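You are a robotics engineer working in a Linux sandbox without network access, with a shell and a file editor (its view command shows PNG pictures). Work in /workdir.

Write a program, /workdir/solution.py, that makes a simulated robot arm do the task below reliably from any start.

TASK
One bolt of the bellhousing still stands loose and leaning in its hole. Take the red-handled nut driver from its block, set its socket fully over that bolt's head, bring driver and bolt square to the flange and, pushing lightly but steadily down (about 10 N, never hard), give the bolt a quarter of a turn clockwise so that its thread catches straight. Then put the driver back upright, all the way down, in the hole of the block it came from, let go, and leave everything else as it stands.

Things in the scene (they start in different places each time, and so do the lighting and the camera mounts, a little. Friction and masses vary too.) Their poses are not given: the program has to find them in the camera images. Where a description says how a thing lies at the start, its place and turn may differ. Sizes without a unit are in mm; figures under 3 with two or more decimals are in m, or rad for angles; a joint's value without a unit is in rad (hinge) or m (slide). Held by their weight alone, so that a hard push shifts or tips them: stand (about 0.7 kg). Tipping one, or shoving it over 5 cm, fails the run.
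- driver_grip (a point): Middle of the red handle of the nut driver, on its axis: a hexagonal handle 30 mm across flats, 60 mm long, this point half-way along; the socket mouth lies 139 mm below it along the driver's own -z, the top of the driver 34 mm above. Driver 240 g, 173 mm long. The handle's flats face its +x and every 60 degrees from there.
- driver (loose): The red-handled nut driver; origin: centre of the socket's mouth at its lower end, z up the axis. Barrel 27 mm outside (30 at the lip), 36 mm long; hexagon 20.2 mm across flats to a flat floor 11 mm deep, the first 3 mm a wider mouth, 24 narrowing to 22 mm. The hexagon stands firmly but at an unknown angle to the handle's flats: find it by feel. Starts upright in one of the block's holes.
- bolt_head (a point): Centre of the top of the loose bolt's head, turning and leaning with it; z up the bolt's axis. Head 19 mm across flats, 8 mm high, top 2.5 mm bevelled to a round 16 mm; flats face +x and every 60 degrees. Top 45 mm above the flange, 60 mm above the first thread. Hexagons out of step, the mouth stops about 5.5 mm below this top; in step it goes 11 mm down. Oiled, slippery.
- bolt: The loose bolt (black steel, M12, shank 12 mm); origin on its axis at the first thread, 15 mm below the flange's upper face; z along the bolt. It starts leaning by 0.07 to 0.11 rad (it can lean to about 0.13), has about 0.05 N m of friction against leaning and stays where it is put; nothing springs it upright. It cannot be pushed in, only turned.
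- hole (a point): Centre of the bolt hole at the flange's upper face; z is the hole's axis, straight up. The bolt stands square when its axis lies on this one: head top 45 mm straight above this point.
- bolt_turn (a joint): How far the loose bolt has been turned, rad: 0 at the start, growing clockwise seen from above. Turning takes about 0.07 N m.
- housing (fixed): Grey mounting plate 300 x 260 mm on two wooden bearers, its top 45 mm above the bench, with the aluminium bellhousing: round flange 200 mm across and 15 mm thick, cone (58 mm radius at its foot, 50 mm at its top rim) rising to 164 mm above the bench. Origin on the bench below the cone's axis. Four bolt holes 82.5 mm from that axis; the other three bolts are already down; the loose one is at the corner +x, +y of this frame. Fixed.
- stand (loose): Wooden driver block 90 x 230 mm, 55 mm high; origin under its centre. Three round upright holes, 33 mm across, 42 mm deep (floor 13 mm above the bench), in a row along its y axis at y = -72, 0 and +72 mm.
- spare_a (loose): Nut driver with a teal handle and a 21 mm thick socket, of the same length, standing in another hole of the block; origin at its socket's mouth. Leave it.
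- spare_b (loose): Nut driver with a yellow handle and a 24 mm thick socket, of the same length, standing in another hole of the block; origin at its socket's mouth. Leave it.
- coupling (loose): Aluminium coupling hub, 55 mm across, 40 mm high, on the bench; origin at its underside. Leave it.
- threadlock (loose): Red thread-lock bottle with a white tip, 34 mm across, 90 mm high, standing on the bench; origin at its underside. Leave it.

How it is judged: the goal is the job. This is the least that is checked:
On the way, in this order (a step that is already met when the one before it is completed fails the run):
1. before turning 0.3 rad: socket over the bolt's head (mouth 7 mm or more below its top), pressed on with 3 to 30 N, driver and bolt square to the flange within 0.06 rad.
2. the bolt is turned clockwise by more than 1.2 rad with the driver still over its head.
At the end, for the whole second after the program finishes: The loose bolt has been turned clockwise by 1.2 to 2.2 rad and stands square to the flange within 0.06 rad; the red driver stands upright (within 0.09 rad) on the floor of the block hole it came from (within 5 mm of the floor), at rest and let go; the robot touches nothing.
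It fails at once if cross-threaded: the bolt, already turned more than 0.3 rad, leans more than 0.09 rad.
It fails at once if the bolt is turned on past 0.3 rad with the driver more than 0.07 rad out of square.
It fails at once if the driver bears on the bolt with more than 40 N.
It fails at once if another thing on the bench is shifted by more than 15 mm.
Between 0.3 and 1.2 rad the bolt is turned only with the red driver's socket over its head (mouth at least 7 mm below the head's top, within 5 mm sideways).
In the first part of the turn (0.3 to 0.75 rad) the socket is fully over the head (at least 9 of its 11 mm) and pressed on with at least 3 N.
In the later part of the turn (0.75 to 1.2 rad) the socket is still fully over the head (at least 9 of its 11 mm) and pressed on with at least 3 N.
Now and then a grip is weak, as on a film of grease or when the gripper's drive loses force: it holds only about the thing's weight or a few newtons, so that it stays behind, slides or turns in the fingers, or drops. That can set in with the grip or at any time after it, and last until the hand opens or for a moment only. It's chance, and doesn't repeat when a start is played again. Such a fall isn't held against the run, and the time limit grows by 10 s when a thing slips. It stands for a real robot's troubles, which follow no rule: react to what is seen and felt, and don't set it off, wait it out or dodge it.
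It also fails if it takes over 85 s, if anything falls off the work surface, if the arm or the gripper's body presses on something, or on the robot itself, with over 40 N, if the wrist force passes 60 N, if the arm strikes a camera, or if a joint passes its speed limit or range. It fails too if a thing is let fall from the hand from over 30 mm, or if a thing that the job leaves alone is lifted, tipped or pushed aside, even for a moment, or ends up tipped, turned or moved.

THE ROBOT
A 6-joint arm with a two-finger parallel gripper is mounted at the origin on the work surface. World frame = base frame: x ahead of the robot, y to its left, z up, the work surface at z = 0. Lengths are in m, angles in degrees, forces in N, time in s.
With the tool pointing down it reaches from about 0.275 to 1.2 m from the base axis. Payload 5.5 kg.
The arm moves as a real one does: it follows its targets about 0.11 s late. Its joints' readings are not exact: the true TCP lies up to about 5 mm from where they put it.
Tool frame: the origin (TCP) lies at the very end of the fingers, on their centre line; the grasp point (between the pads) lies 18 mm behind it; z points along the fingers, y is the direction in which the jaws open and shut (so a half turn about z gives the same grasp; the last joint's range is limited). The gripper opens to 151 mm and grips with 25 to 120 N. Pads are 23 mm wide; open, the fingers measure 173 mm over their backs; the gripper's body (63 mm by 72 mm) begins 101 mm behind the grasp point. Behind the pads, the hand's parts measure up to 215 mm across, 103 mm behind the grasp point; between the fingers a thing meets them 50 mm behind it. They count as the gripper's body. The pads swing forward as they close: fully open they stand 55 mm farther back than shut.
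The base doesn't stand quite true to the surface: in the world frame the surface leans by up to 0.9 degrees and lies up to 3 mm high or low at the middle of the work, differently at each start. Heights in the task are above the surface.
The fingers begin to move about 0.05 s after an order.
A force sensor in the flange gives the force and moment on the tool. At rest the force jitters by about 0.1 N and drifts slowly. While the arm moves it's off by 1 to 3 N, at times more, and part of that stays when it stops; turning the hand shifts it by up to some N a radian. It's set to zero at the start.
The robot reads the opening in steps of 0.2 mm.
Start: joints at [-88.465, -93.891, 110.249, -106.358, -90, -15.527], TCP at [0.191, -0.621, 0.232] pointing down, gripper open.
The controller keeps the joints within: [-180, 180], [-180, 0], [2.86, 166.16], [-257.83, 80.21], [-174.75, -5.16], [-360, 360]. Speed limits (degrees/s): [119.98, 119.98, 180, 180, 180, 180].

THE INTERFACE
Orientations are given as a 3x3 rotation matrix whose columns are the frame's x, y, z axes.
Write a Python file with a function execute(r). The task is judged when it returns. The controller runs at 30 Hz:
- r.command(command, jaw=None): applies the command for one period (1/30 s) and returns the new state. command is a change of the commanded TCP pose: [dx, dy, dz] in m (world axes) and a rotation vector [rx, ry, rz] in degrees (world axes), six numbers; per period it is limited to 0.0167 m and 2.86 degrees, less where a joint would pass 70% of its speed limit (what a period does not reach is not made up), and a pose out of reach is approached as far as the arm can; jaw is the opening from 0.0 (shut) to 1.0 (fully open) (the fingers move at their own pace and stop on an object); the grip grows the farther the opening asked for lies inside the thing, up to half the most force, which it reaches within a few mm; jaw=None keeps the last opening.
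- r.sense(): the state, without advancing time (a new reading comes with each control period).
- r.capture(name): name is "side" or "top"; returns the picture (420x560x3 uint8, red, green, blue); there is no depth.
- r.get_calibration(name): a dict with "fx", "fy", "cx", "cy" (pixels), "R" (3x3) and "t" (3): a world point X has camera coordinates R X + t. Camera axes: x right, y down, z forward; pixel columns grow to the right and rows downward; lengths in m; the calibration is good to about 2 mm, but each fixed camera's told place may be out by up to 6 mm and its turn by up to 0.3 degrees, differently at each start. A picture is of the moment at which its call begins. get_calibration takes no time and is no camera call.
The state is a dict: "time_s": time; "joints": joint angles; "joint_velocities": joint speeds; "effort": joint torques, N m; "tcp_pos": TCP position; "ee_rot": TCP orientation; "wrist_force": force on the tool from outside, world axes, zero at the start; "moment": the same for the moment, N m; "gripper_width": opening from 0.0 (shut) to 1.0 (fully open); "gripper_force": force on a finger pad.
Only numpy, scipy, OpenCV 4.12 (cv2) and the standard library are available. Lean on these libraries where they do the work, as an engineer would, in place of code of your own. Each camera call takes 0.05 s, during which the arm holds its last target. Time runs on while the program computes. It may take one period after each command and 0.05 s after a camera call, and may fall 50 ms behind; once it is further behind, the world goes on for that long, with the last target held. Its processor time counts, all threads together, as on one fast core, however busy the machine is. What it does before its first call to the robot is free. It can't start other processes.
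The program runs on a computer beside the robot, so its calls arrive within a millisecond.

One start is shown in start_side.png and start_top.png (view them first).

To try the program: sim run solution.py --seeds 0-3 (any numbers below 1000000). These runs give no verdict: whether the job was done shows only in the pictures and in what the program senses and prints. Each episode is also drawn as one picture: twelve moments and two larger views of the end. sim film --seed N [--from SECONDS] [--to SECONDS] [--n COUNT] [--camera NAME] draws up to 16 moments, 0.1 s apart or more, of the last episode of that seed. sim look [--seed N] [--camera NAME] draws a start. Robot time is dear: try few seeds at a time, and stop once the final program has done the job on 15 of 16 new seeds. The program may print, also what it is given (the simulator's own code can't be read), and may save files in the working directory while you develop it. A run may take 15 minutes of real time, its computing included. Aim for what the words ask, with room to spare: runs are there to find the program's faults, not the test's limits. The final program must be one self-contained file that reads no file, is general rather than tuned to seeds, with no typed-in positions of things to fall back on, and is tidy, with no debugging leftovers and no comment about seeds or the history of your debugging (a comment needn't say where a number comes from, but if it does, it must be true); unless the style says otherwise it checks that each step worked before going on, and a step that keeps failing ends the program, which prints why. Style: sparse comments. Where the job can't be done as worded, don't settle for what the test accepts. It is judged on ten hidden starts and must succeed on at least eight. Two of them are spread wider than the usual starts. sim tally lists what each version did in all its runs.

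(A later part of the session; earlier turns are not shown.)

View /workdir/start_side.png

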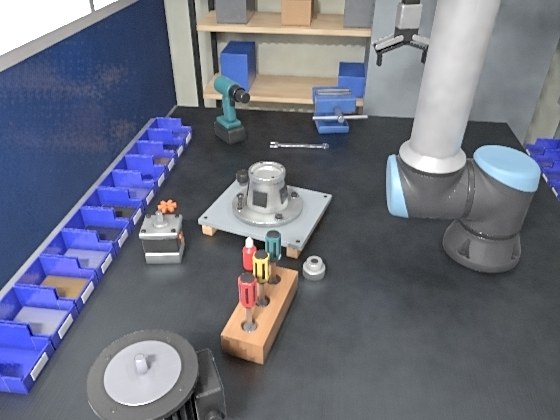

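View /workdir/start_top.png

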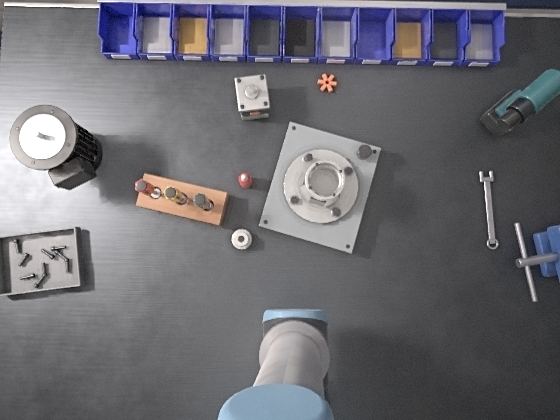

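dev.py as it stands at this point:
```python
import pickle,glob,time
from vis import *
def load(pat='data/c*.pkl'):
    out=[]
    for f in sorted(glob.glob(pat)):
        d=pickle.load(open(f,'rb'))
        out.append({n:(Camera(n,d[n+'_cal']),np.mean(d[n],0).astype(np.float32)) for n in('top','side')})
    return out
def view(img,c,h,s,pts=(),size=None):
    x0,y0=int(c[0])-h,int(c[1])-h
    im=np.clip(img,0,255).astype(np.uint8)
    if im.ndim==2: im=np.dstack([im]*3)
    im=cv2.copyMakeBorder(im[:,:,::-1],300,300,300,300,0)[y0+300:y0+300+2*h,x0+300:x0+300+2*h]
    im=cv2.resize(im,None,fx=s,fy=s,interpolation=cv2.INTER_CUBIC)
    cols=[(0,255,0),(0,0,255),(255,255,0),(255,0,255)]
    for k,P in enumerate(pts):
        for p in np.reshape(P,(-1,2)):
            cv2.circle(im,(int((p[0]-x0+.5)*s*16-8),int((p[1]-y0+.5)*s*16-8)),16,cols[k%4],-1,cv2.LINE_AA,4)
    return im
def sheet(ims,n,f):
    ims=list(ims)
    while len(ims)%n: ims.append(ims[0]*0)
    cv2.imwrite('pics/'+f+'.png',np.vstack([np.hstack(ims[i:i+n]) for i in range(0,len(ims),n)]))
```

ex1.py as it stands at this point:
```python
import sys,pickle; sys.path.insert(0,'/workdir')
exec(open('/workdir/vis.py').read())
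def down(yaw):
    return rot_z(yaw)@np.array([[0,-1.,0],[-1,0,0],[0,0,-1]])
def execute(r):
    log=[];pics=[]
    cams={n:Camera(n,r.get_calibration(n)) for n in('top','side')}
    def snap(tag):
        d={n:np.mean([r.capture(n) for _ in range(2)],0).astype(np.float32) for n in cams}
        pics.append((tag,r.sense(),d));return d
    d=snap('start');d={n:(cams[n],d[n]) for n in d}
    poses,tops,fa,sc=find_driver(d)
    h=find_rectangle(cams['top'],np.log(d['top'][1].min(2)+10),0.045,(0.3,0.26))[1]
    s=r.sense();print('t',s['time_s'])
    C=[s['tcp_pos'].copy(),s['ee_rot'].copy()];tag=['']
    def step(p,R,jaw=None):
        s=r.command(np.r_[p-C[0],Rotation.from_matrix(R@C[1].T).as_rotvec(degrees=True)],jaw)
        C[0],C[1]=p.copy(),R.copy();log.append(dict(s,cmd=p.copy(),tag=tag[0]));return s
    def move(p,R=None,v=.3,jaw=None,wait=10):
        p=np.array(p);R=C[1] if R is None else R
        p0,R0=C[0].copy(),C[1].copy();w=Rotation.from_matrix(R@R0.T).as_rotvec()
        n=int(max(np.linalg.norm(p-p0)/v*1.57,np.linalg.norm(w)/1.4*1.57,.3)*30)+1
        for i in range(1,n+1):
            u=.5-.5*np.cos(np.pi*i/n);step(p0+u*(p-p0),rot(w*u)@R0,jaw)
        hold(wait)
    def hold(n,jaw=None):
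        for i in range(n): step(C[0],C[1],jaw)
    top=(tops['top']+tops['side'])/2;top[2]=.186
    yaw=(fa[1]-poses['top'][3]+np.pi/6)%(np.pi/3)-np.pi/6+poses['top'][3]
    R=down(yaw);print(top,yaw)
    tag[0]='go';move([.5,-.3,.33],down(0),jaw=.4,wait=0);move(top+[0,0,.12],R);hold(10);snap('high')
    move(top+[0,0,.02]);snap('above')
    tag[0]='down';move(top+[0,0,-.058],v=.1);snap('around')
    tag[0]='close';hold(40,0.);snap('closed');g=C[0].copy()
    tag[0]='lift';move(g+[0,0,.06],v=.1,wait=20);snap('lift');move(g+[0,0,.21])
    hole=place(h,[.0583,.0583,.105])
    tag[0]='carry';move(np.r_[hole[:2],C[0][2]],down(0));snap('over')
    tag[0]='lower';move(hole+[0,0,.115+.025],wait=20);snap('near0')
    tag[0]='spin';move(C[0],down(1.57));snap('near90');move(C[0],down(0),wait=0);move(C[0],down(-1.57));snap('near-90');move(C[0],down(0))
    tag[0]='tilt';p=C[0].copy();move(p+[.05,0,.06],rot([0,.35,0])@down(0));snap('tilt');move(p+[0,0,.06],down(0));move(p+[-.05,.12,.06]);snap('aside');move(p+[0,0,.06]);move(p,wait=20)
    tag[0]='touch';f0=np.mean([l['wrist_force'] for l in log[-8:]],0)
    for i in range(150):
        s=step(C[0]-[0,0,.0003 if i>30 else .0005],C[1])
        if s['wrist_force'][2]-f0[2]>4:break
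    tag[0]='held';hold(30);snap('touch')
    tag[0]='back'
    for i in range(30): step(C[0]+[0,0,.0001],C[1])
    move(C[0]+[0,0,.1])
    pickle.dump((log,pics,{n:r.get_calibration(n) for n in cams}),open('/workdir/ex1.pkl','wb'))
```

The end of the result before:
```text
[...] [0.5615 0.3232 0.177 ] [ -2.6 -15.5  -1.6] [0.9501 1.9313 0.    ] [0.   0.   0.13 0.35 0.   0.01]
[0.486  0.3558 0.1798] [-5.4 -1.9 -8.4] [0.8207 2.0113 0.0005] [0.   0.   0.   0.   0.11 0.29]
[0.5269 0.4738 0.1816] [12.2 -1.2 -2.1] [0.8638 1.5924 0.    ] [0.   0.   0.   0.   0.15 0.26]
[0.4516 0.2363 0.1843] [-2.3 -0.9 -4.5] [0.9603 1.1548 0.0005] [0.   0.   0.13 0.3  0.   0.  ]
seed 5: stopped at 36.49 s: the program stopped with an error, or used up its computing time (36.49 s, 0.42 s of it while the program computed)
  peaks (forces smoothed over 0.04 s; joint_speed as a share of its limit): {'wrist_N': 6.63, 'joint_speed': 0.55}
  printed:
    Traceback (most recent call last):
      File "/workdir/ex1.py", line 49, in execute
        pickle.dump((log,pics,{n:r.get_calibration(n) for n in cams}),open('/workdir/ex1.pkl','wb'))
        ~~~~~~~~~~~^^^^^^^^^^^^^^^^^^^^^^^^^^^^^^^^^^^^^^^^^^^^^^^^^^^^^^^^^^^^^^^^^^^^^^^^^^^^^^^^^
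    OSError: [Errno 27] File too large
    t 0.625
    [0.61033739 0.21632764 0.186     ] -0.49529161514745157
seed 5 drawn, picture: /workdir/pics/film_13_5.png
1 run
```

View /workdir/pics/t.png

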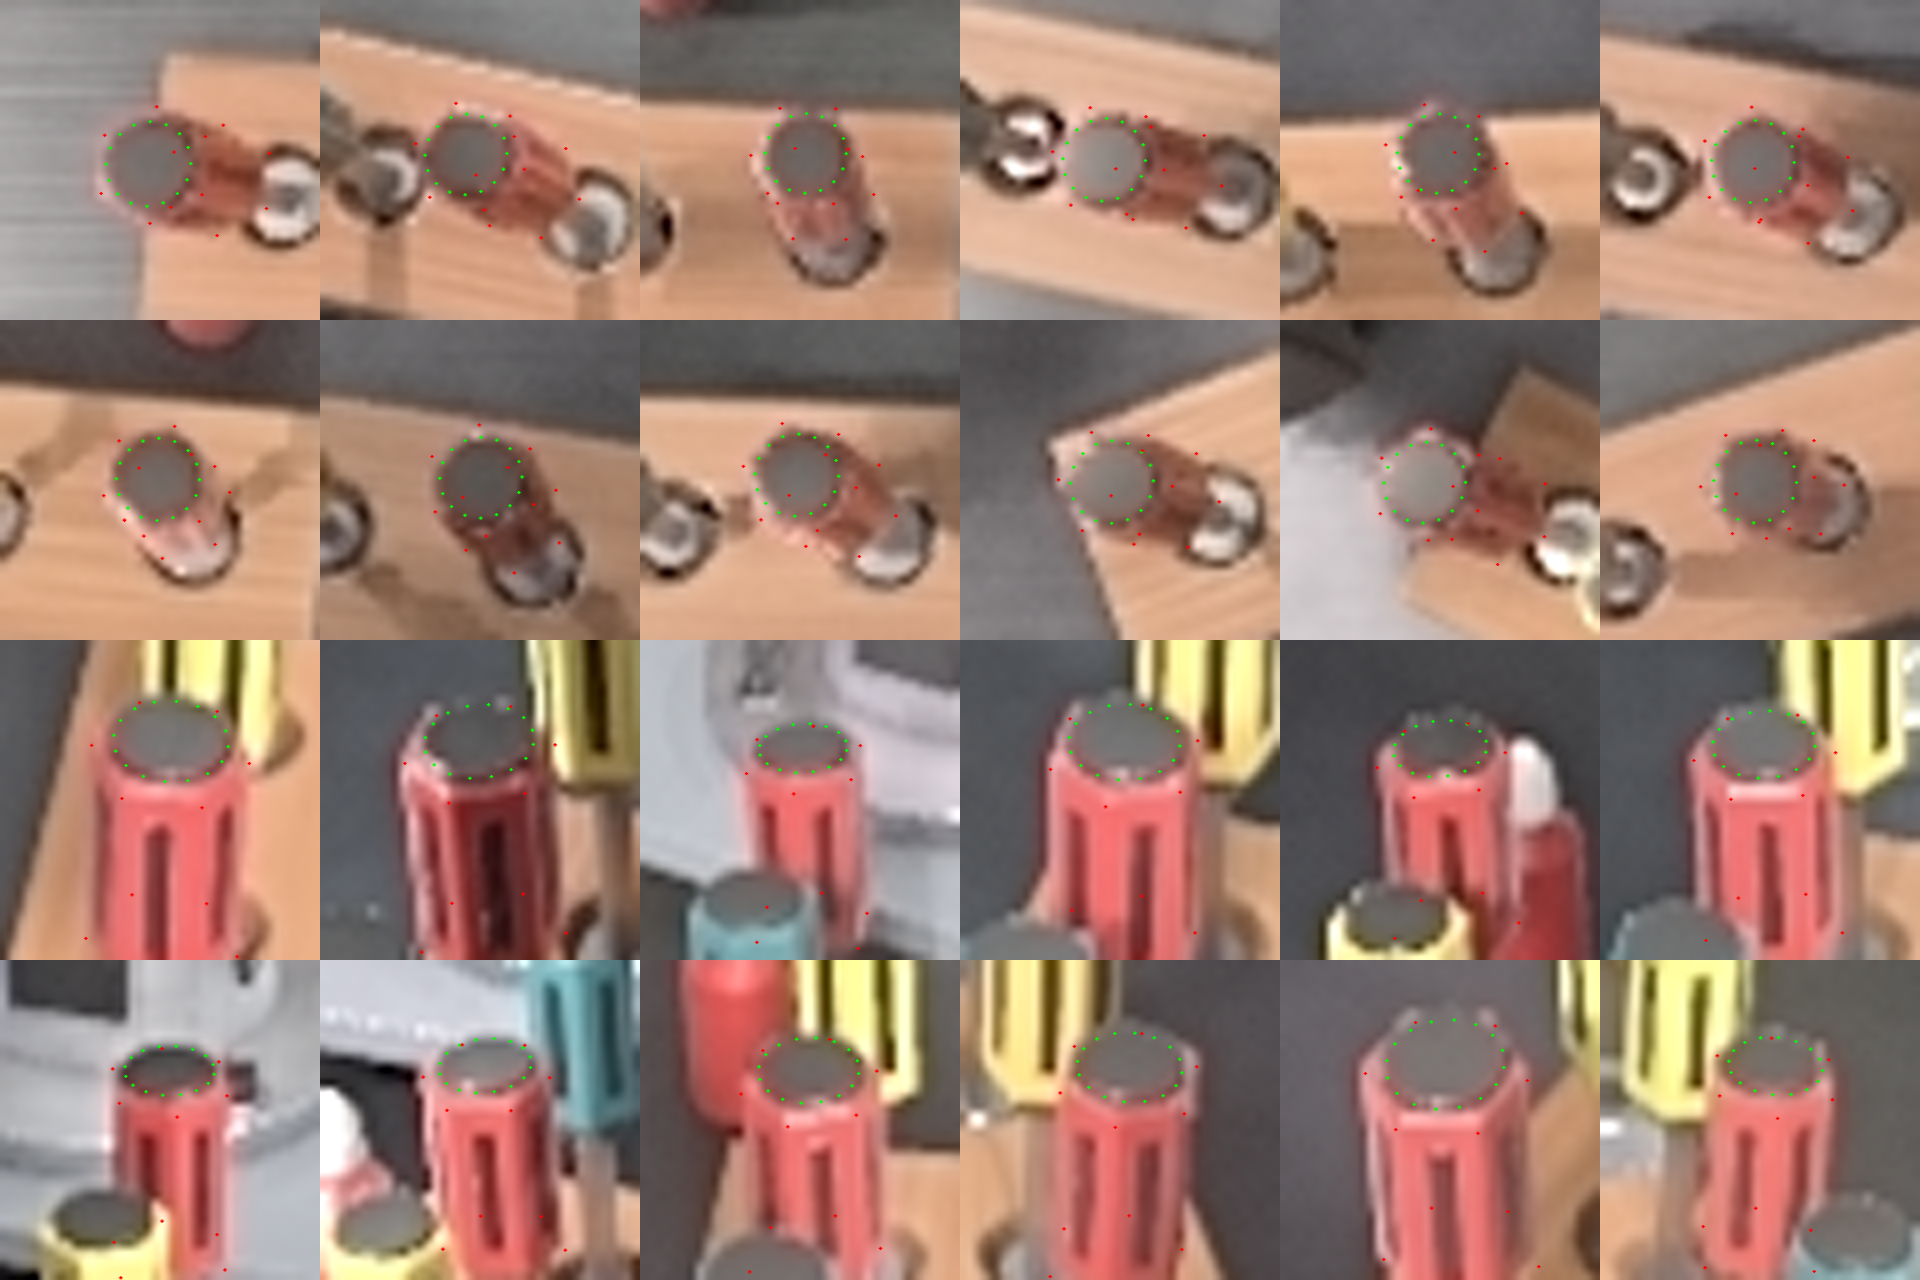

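```bash
cd /workdir; ls -la ex1.pkl; sed -i 's/pics.append((tag,r.sense(),d))/pics.append((tag,r.sense(),{n:cv2.imencode(".png",d[n].round().astype(np.uint8))[1] for n in d}))/' ex1.py; sim run ex1.py --seeds 5; ls -la ex1.pkl
cat > t6.py <<'E'
from dev import *
log,pics,cal=pickle.load(open('ex1.pkl','rb'))
cams={n:Camera(n,cal[n]) for n in cal}
for n in cams:
    ims=[]
    for tag,s,d in pics[1:]:
        im=cv2.imdecode(d[n],1)
        v=view(im,cams[n].project(s['tcp_pos']-[0,0,.03]),70,3,[cams[n].project(s['tcp_pos']),cams[n].project(s['tcp_pos']+s['ee_rot'][:,2]*.115)])
        cv2.putText(v,tag,(5,20),0,.7,(0,255,255),2);ims.append(v)
    sheet(ims,4,'e_'+n)
E
python3 t6.py
```

View /workdir/pics/e_side.png

View /workdir/pics/e_top.png

```text
-rw-r--r-- 1 agent agent 67108864 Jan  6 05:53 ex1.pkl
seed 5: ran (37.89 s, 0.53 s of it while the program computed)
  peaks (forces smoothed over 0.04 s; joint_speed as a share of its limit): {'wrist_N': 6.62, 'joint_speed': 0.55}
  printed:
    t 0.725
    [0.61033739 0.21632764 0.186     ] -0.49529161514745157
seed 5 drawn, picture: /workdir/pics/film_14_5.png
1 run
-rw-r--r-- 1 agent agent 10139059 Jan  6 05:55 ex1.pkl
```

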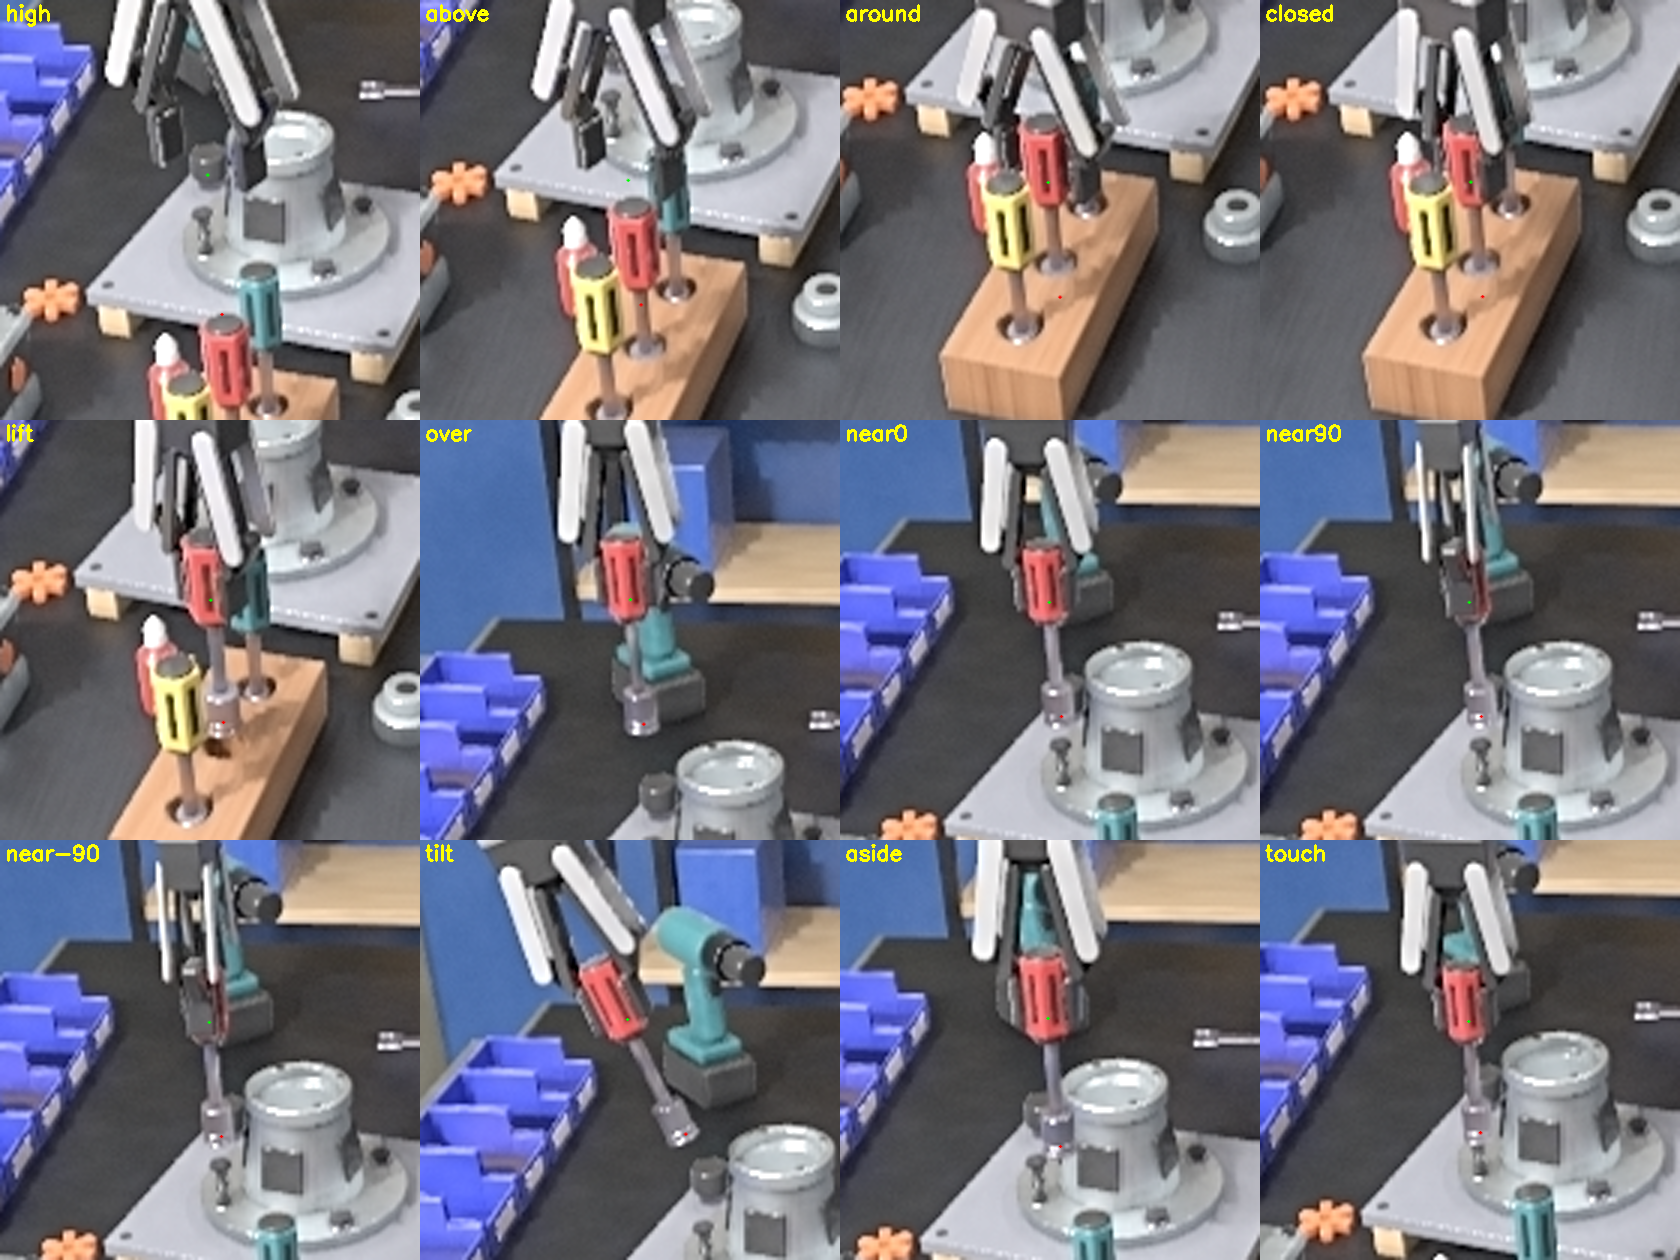

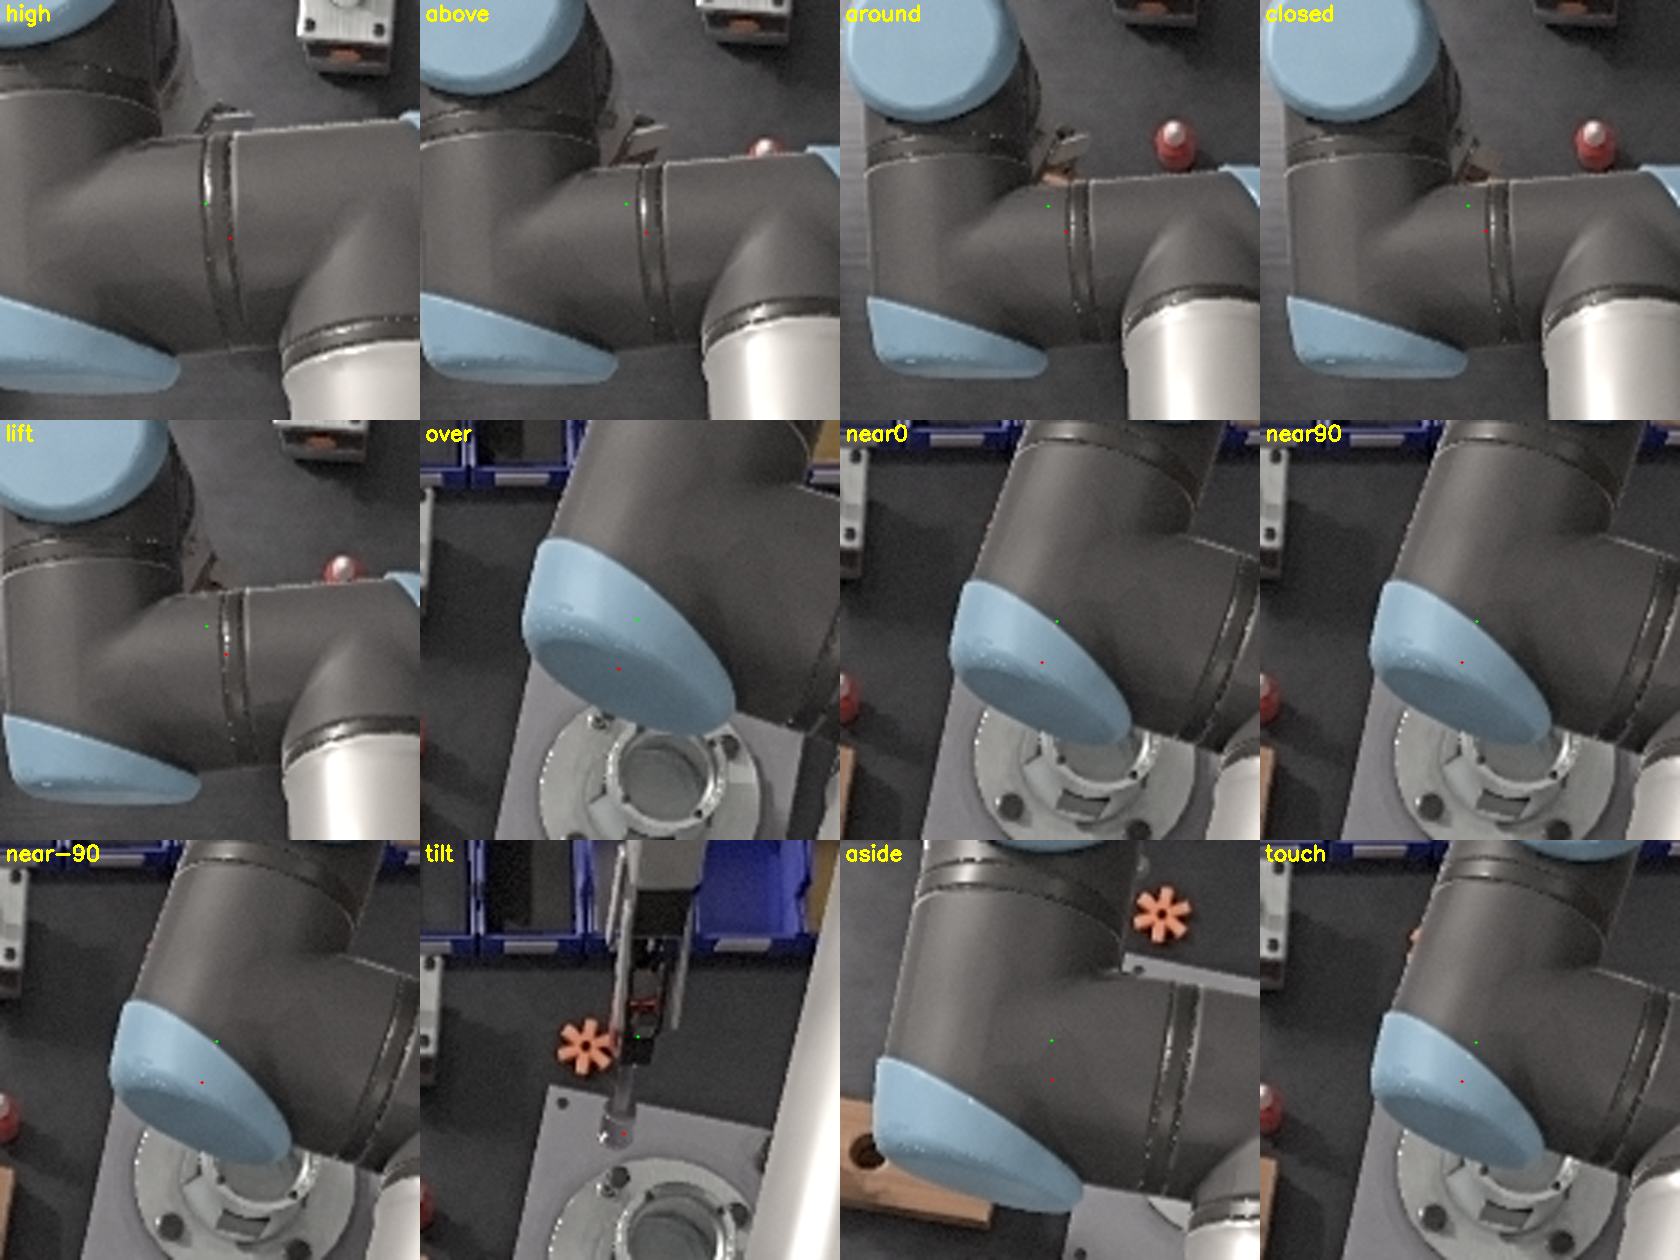

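```bash
cd /workdir; cat >> dev.py <<'E'
def plot(t,rows,f,tags=None,W=1800,H=230):
    out=[];t=np.array(t)
    for name,Y in rows:
        Y=np.array(Y,float).reshape(len(t),-1);im=np.full((H,W,3),255,np.uint8)
        lo,hi=Y.min(),Y.max();hi+=1e-9
        X=lambda x:70+(x-t[0])/(t[-1]-t[0])*(W-80);V=lambda y:H-15-(y-lo)/(hi-lo)*(H-35)
        st=10**np.floor(np.log10((hi-lo)/3));st*=[1,2,5][int((hi-lo)/st>8)+int((hi-lo)/st>16)]
        for y in np.arange(np.ceil(lo/st)*st,hi,st):
            cv2.line(im,(70,int(V(y))),(W,int(V(y))),(225,)*3);cv2.putText(im,'%.4g'%round(y,8),(2,int(V(y))+4),0,.45,0)
        ds=1 if t[-1]-t[0]<45 else 2
        for x in np.arange(np.ceil(t[0]),t[-1],ds):
            cv2.line(im,(int(X(x)),0),(int(X(x)),H),(235,)*3);cv2.putText(im,'%d'%x,(int(X(x)),H-2),0,.4,0)
        if tags is not None:
            k=0
            for i in range(len(t)):
                if i==0 or tags[i]!=tags[i-1]:
                    cv2.line(im,(int(X(t[i])),0),(int(X(t[i])),H),(200,150,200));k+=1
                    if not out: cv2.putText(im,tags[i],(int(X(t[i])),28+14*(k%4)),0,.45,(120,0,120))
        for k in range(Y.shape[1]):
            cv2.polylines(im,[np.c_[X(t),V(Y[:,k])].astype(np.int32)],False,[(0,0,220),(0,150,0),(220,0,0),(0,0,0)][k%4],1,cv2.LINE_AA)
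        cv2.putText(im,name,(75,14),0,.55,0,2);out.append(im)
    cv2.imwrite('pics/'+f+'.png',np.vstack(out))
E
cat > t7.py <<'E'
from dev import *
np.set_printoptions(suppress=True,linewidth=200,precision=3)
log,pics,cal=pickle.load(open('ex1.pkl','rb'))
g=lambda k:np.array([l[k] for l in log])
plot(g('time_s'),[('F',g('wrist_force')),('M',g('moment')),('Mz',g('moment')[:,2]),('pos',g('tcp_pos')),('err mm',np.clip((g('tcp_pos')-g('cmd'))*1e3,-2,2)),('grip',g('gripper_force')),('w',np.clip(g('gripper_width')*151,0,70))],'p',g('tag'))
for i,l in enumerate(log):
    if l['tag'] in('close','held','back') or (l['tag']=='touch' and log[i+12]['tag']!='touch'):
        print(l['tag'],round(l['time_s'],2),l['cmd'][2]*1e3//.01/100,l['tcp_pos']*1e3,l['wrist_force'],l['moment'],round(l['gripper_force'],1),round(l['gripper_width']*151,2)) if i%2 and l['time_s']<37 else 0
E
python3 t7.py
```

View /workdir/pics/p.png

```text
close 9.66 127.99 [610.342 216.324 127.994] [ 3.122 -0.242  0.684] [-0.01  -0.255 -0.029] 0.0 58.86
close 9.72 127.99 [610.338 216.331 127.999] [ 3.229 -0.161  0.354] [-0.013 -0.254 -0.021] 0.0 48.68
close 9.79 127.99 [610.335 216.33  127.995] [ 3.258 -0.176  0.445] [-0.017 -0.249 -0.024] 0.0 38.06
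close 9.86 127.99 [610.474 216.324 128.12 ] [ 2.359 -0.665 12.056] [ 0.063  0.305 -0.009] 60.0 28.55
close 9.93 127.99 [610.639 216.375 128.364] [ 2.332 -0.242  4.978] [ 0.02   0.15  -0.039] 59.7 28.55
close 9.99 127.99 [610.632 216.37  128.367] [ 2.383 -0.516  4.906] [ 0.021  0.14  -0.033] 59.7 28.55
close 10.06 127.99 [610.625 216.371 128.36 ] [ 2.405 -0.553  4.676] [ 0.027  0.129 -0.03 ] 59.7 28.55
close 10.12 127.99 [610.627 216.364 128.358] [ 2.344 -0.455  4.724] [ 0.032  0.141 -0.023] 59.7 28.55
close 10.19 127.99 [610.621 216.368 128.357] [ 2.445 -0.412  4.768] [ 0.035  0.143 -0.018] 59.7 28.55
close 10.26 127.99 [610.624 216.365 128.36 ] [ 2.393 -0.389  4.708] [ 0.025  0.146 -0.032] 59.7 28.55
close 10.32 127.99 [610.624 216.369 128.358] [ 2.513 -0.3    4.815] [ 0.022  0.158 -0.036] 59.7 28.55
close 10.39 127.99 [610.624 216.365 128.36 ] [ 2.379 -0.376  4.946] [ 0.028  0.137 -0.033] 59.7 28.55
close 10.46 127.99 [610.627 216.37  128.364] [ 2.32  -0.525  4.805] [ 0.025  0.146 -0.028] 59.7 28.55
close 10.53 127.99 [610.622 216.371 128.358] [ 2.243 -0.545  4.988] [ 0.035  0.147 -0.028] 59.7 28.55
close 10.59 127.99 [610.62  216.37  128.357] [ 2.313 -0.377  4.744] [ 0.033  0.146 -0.041] 59.7 28.55
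close 10.66 127.99 [610.626 216.369 128.362] [ 2.444 -0.571  4.654] [ 0.035  0.137 -0.033] 59.7 28.55
close 10.72 127.99 [610.625 216.367 128.364] [ 2.356 -0.414  4.814] [ 0.019  0.125 -0.038] 59.7 28.55
close 10.79 127.99 [610.631 216.37  128.365] [ 2.534 -0.394  4.862] [ 0.032  0.14  -0.026] 59.7 28.55
close 10.86 127.99 [610.622 216.367 128.357] [ 2.5   -0.265  4.649] [ 0.029  0.15  -0.034] 59.7 28.55
close 10.93 127.99 [610.621 216.367 128.358] [ 2.099 -0.492  4.836] [ 0.025  0.153 -0.035] 59.7 28.55
touch 33.19 218.7 [688.947 -65.019 219.327] [ 1.679 -0.227 -2.55 ] [-0.014 -0.135 -0.048] 60.4 28.55
touch 33.26 218.1 [688.951 -65.019 218.731] [ 1.589  0.235 -2.202] [ 0.008 -0.125 -0.036] 60.4 28.55
touch 33.33 217.5 [688.949 -65.018 218.13 ] [ 1.532  0.062 -2.386] [ 0.002 -0.116 -0.036] 60.4 28.55
touch 33.39 216.9 [688.949 -65.018 217.532] [ 1.013 -0.187 -2.336] [ 0.003 -0.101 -0.047] 60.4 28.55
touch 33.46 216.3 [688.961 -65.024 216.948] [ 0.929 -0.065 -0.753] [ 0.042 -0.048 -0.034] 60.6 28.55
touch 33.52 215.7 [689.133 -65.082 216.602] [0.454 0.1   3.391] [ 0.114  0.169 -0.015] 61.1 28.55
held 33.59 215.7 [689.378 -65.16  216.399] [0.861 0.396 6.282] [ 0.157  0.11  -0.03 ] 61.4 28.55
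held 33.66 215.7 [689.528 -65.206 216.355] [0.699 0.185 6.403] [ 0.125  0.114 -0.036] 61.4 28.55
held 33.73 215.7 [689.562 -65.229 216.354] [0.634 0.253 6.48 ] [ 0.135  0.125 -0.03 ] 61.4 28.55
held 33.79 215.7 [689.569 -65.225 216.354] [0.73  0.054 6.502] [ 0.132  0.116 -0.032] 61.4 28.55
held 33.86 215.7 [689.574 -65.226 216.362] [0.57  0.201 6.431] [ 0.132  0.108 -0.045] 61.4 28.55
held 33.92 215.7 [689.573 -65.226 216.364] [0.696 0.084 6.257] [ 0.133  0.111 -0.035] 61.4 28.55
held 33.99 215.7 [689.574 -65.223 216.356] [0.773 0.293 6.245] [ 0.134  0.117 -0.041] 61.4 28.55
held 34.06 215.7 [689.574 -65.221 216.36 ] [0.793 0.302 6.588] [ 0.132  0.107 -0.044] 61.4 28.55
held 34.12 215.7 [689.569 -65.22  216.352] [0.793 0.184 6.413] [ 0.137  0.11  -0.018] 61.4 28.55
held 34.19 215.7 [689.574 -65.222 216.356] [0.746 0.274 6.534] [ 0.123  0.119 -0.04 ] 61.4 28.55
held 34.26 215.7 [689.573 -65.226 216.355] [0.734 0.208 6.45 ] [ 0.138  0.102 -0.038] 61.4 28.55
held 34.33 215.7 [689.567 -65.23  216.351] [0.658 0.28  6.472] [ 0.128  0.118 -0.031] 61.4 28.55
held 34.39 215.7 [689.575 -65.223 216.363] [0.751 0.169 6.567] [ 0.119  0.108 -0.03 ] 61.4 28.55
held 34.46 215.7 [689.571 -65.23  216.357] [0.848 0.243 6.269] [ 0.141  0.108 -0.039] 61.4 28.55
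held 34.52 215.7 [689.575 -65.231 216.358] [0.587 0.254 6.38 ] [ 0.136  0.115 -0.046] 61.4 28.55
back 34.79 215.9 [689.565 -65.225 216.365] [0.653 0.249 6.131] [ 0.139  0.102 -0.039] 61.4 28.55
back 34.86 216.1 [689.544 -65.213 216.43 ] [0.881 0.178 5.001] [ 0.088 -0.059 -0.032] 61.4 28.55
back 34.92 216.3 [689.495 -65.198 216.515] [ 1.46  -0.121  3.728] [ 0.029 -0.23  -0.033] 61.1 28.55
back 34.99 216.5 [689.446 -65.188 216.614] [ 1.846 -0.018  2.371] [-0.044 -0.365 -0.024] 61.0 28.55
back 35.06 216.7 [689.394 -65.168 216.702] [ 1.867 -0.136  1.14 ] [-0.111 -0.504 -0.025] 60.8 28.55
back 35.12 216.9 [689.314 -65.154 216.777] [ 1.864 -0.325  0.234] [-0.145 -0.421 -0.028] 60.8 28.55
back 35.19 217.1 [689.222 -65.134 216.865] [ 1.715 -0.324 -0.694] [-0.136 -0.309 -0.032] 60.8 28.55
back 35.26 217.3 [689.131 -65.103 216.95 ] [ 1.673 -0.532 -1.209] [-0.135 -0.227 -0.036] 60.6 28.55
back 35.33 217.5 [689.057 -65.072 217.059] [ 1.411 -0.233 -2.086] [-0.063 -0.153 -0.038] 60.5 28.55
back 35.39 217.7 [688.997 -65.045 217.182] [ 1.12  -0.001 -2.507] [-0.015 -0.122 -0.041] 60.5 28.55
back 35.46 217.89 [688.954 -65.031 217.329] [ 1.239  0.072 -2.579] [ 0.018 -0.101 -0.038] 60.5 28.55
back 35.52 218.09 [688.946 -65.019 217.506] [ 1.288  0.001 -2.588] [-0.003 -0.096 -0.026] 60.5 28.55
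back 35.59 218.29 [688.946 -65.021 217.706] [ 1.115  0.045 -2.458] [ 0.004 -0.107 -0.021] 60.5 28.55
back 35.66 218.49 [688.948 -65.021 217.912] [ 1.165 -0.008 -2.577] [-0.012 -0.097 -0.035] 60.5 28.55
back 35.73 218.69 [688.944 -65.017 218.103] [ 1.232  0.074 -2.231] [ 0.011 -0.122 -0.036] 60.5 28.55
back 35.79 222.5 [688.891 -65.004 218.391] [ 1.195  0.019 -3.281] [-0.001 -0.111 -0.019] 60.5 28.55
back 35.86 233.34 [688.633 -64.917 220.542] [ 1.458  0.141 -5.579] [-0.009 -0.088 -0.039] 60.4 28.55
back 35.92 249.56 [688.387 -64.834 227.814] [ 1.048  0.336 -5.468] [ 0.001 -0.101 -0.033] 60.4 28.55
back 35.99 268.69 [688.449 -64.858 240.936] [ 1.004 -0.91  -5.171] [-0.035 -0.102 -0.044] 60.4 28.55
back 36.06 287.83 [688.722 -64.941 258.273] [ 2.064  0.988 -4.782] [ 0.002 -0.109 -0.026] 60.4 28.55
back 36.12 304.05 [689.043 -65.052 277.204] [ 2.017  0.424 -3.996] [ 0.008 -0.092 -0.002] 60.4 28.55
back 36.19 314.89 [689.315 -65.146 294.804] [ 1.813 -0.331 -0.781] [ 0.004 -0.094 -0.026] 60.4 28.55
back 36.26 318.69 [689.511 -65.211 308.401] [1.294 0.102 0.287] [ 0.008 -0.069 -0.027] 60.5 28.55
back 36.33 318.69 [689.609 -65.247 315.996] [1.305 0.228 0.653] [ 0.007 -0.111 -0.024] 60.5 28.55
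back 36.39 318.69 [689.428 -65.179 318.295] [ 1.448 -0.21  -1.761] [-0.002 -0.085 -0.041] 60.5 28.55
back 36.46 318.69 [689.167 -65.091 318.541] [ 1.254 -0.15  -2.85 ] [-0.003 -0.082 -0.03 ] 60.5 28.55
back 36.52 318.69 [689.056 -65.058 318.48 ] [ 1.299 -0.315 -2.879] [-0.017 -0.099 -0.042] 60.5 28.55
back 36.59 318.69 [688.996 -65.039 318.426] [ 1.371 -0.259 -2.679] [-0.039 -0.098 -0.04 ] 60.5 28.55
```

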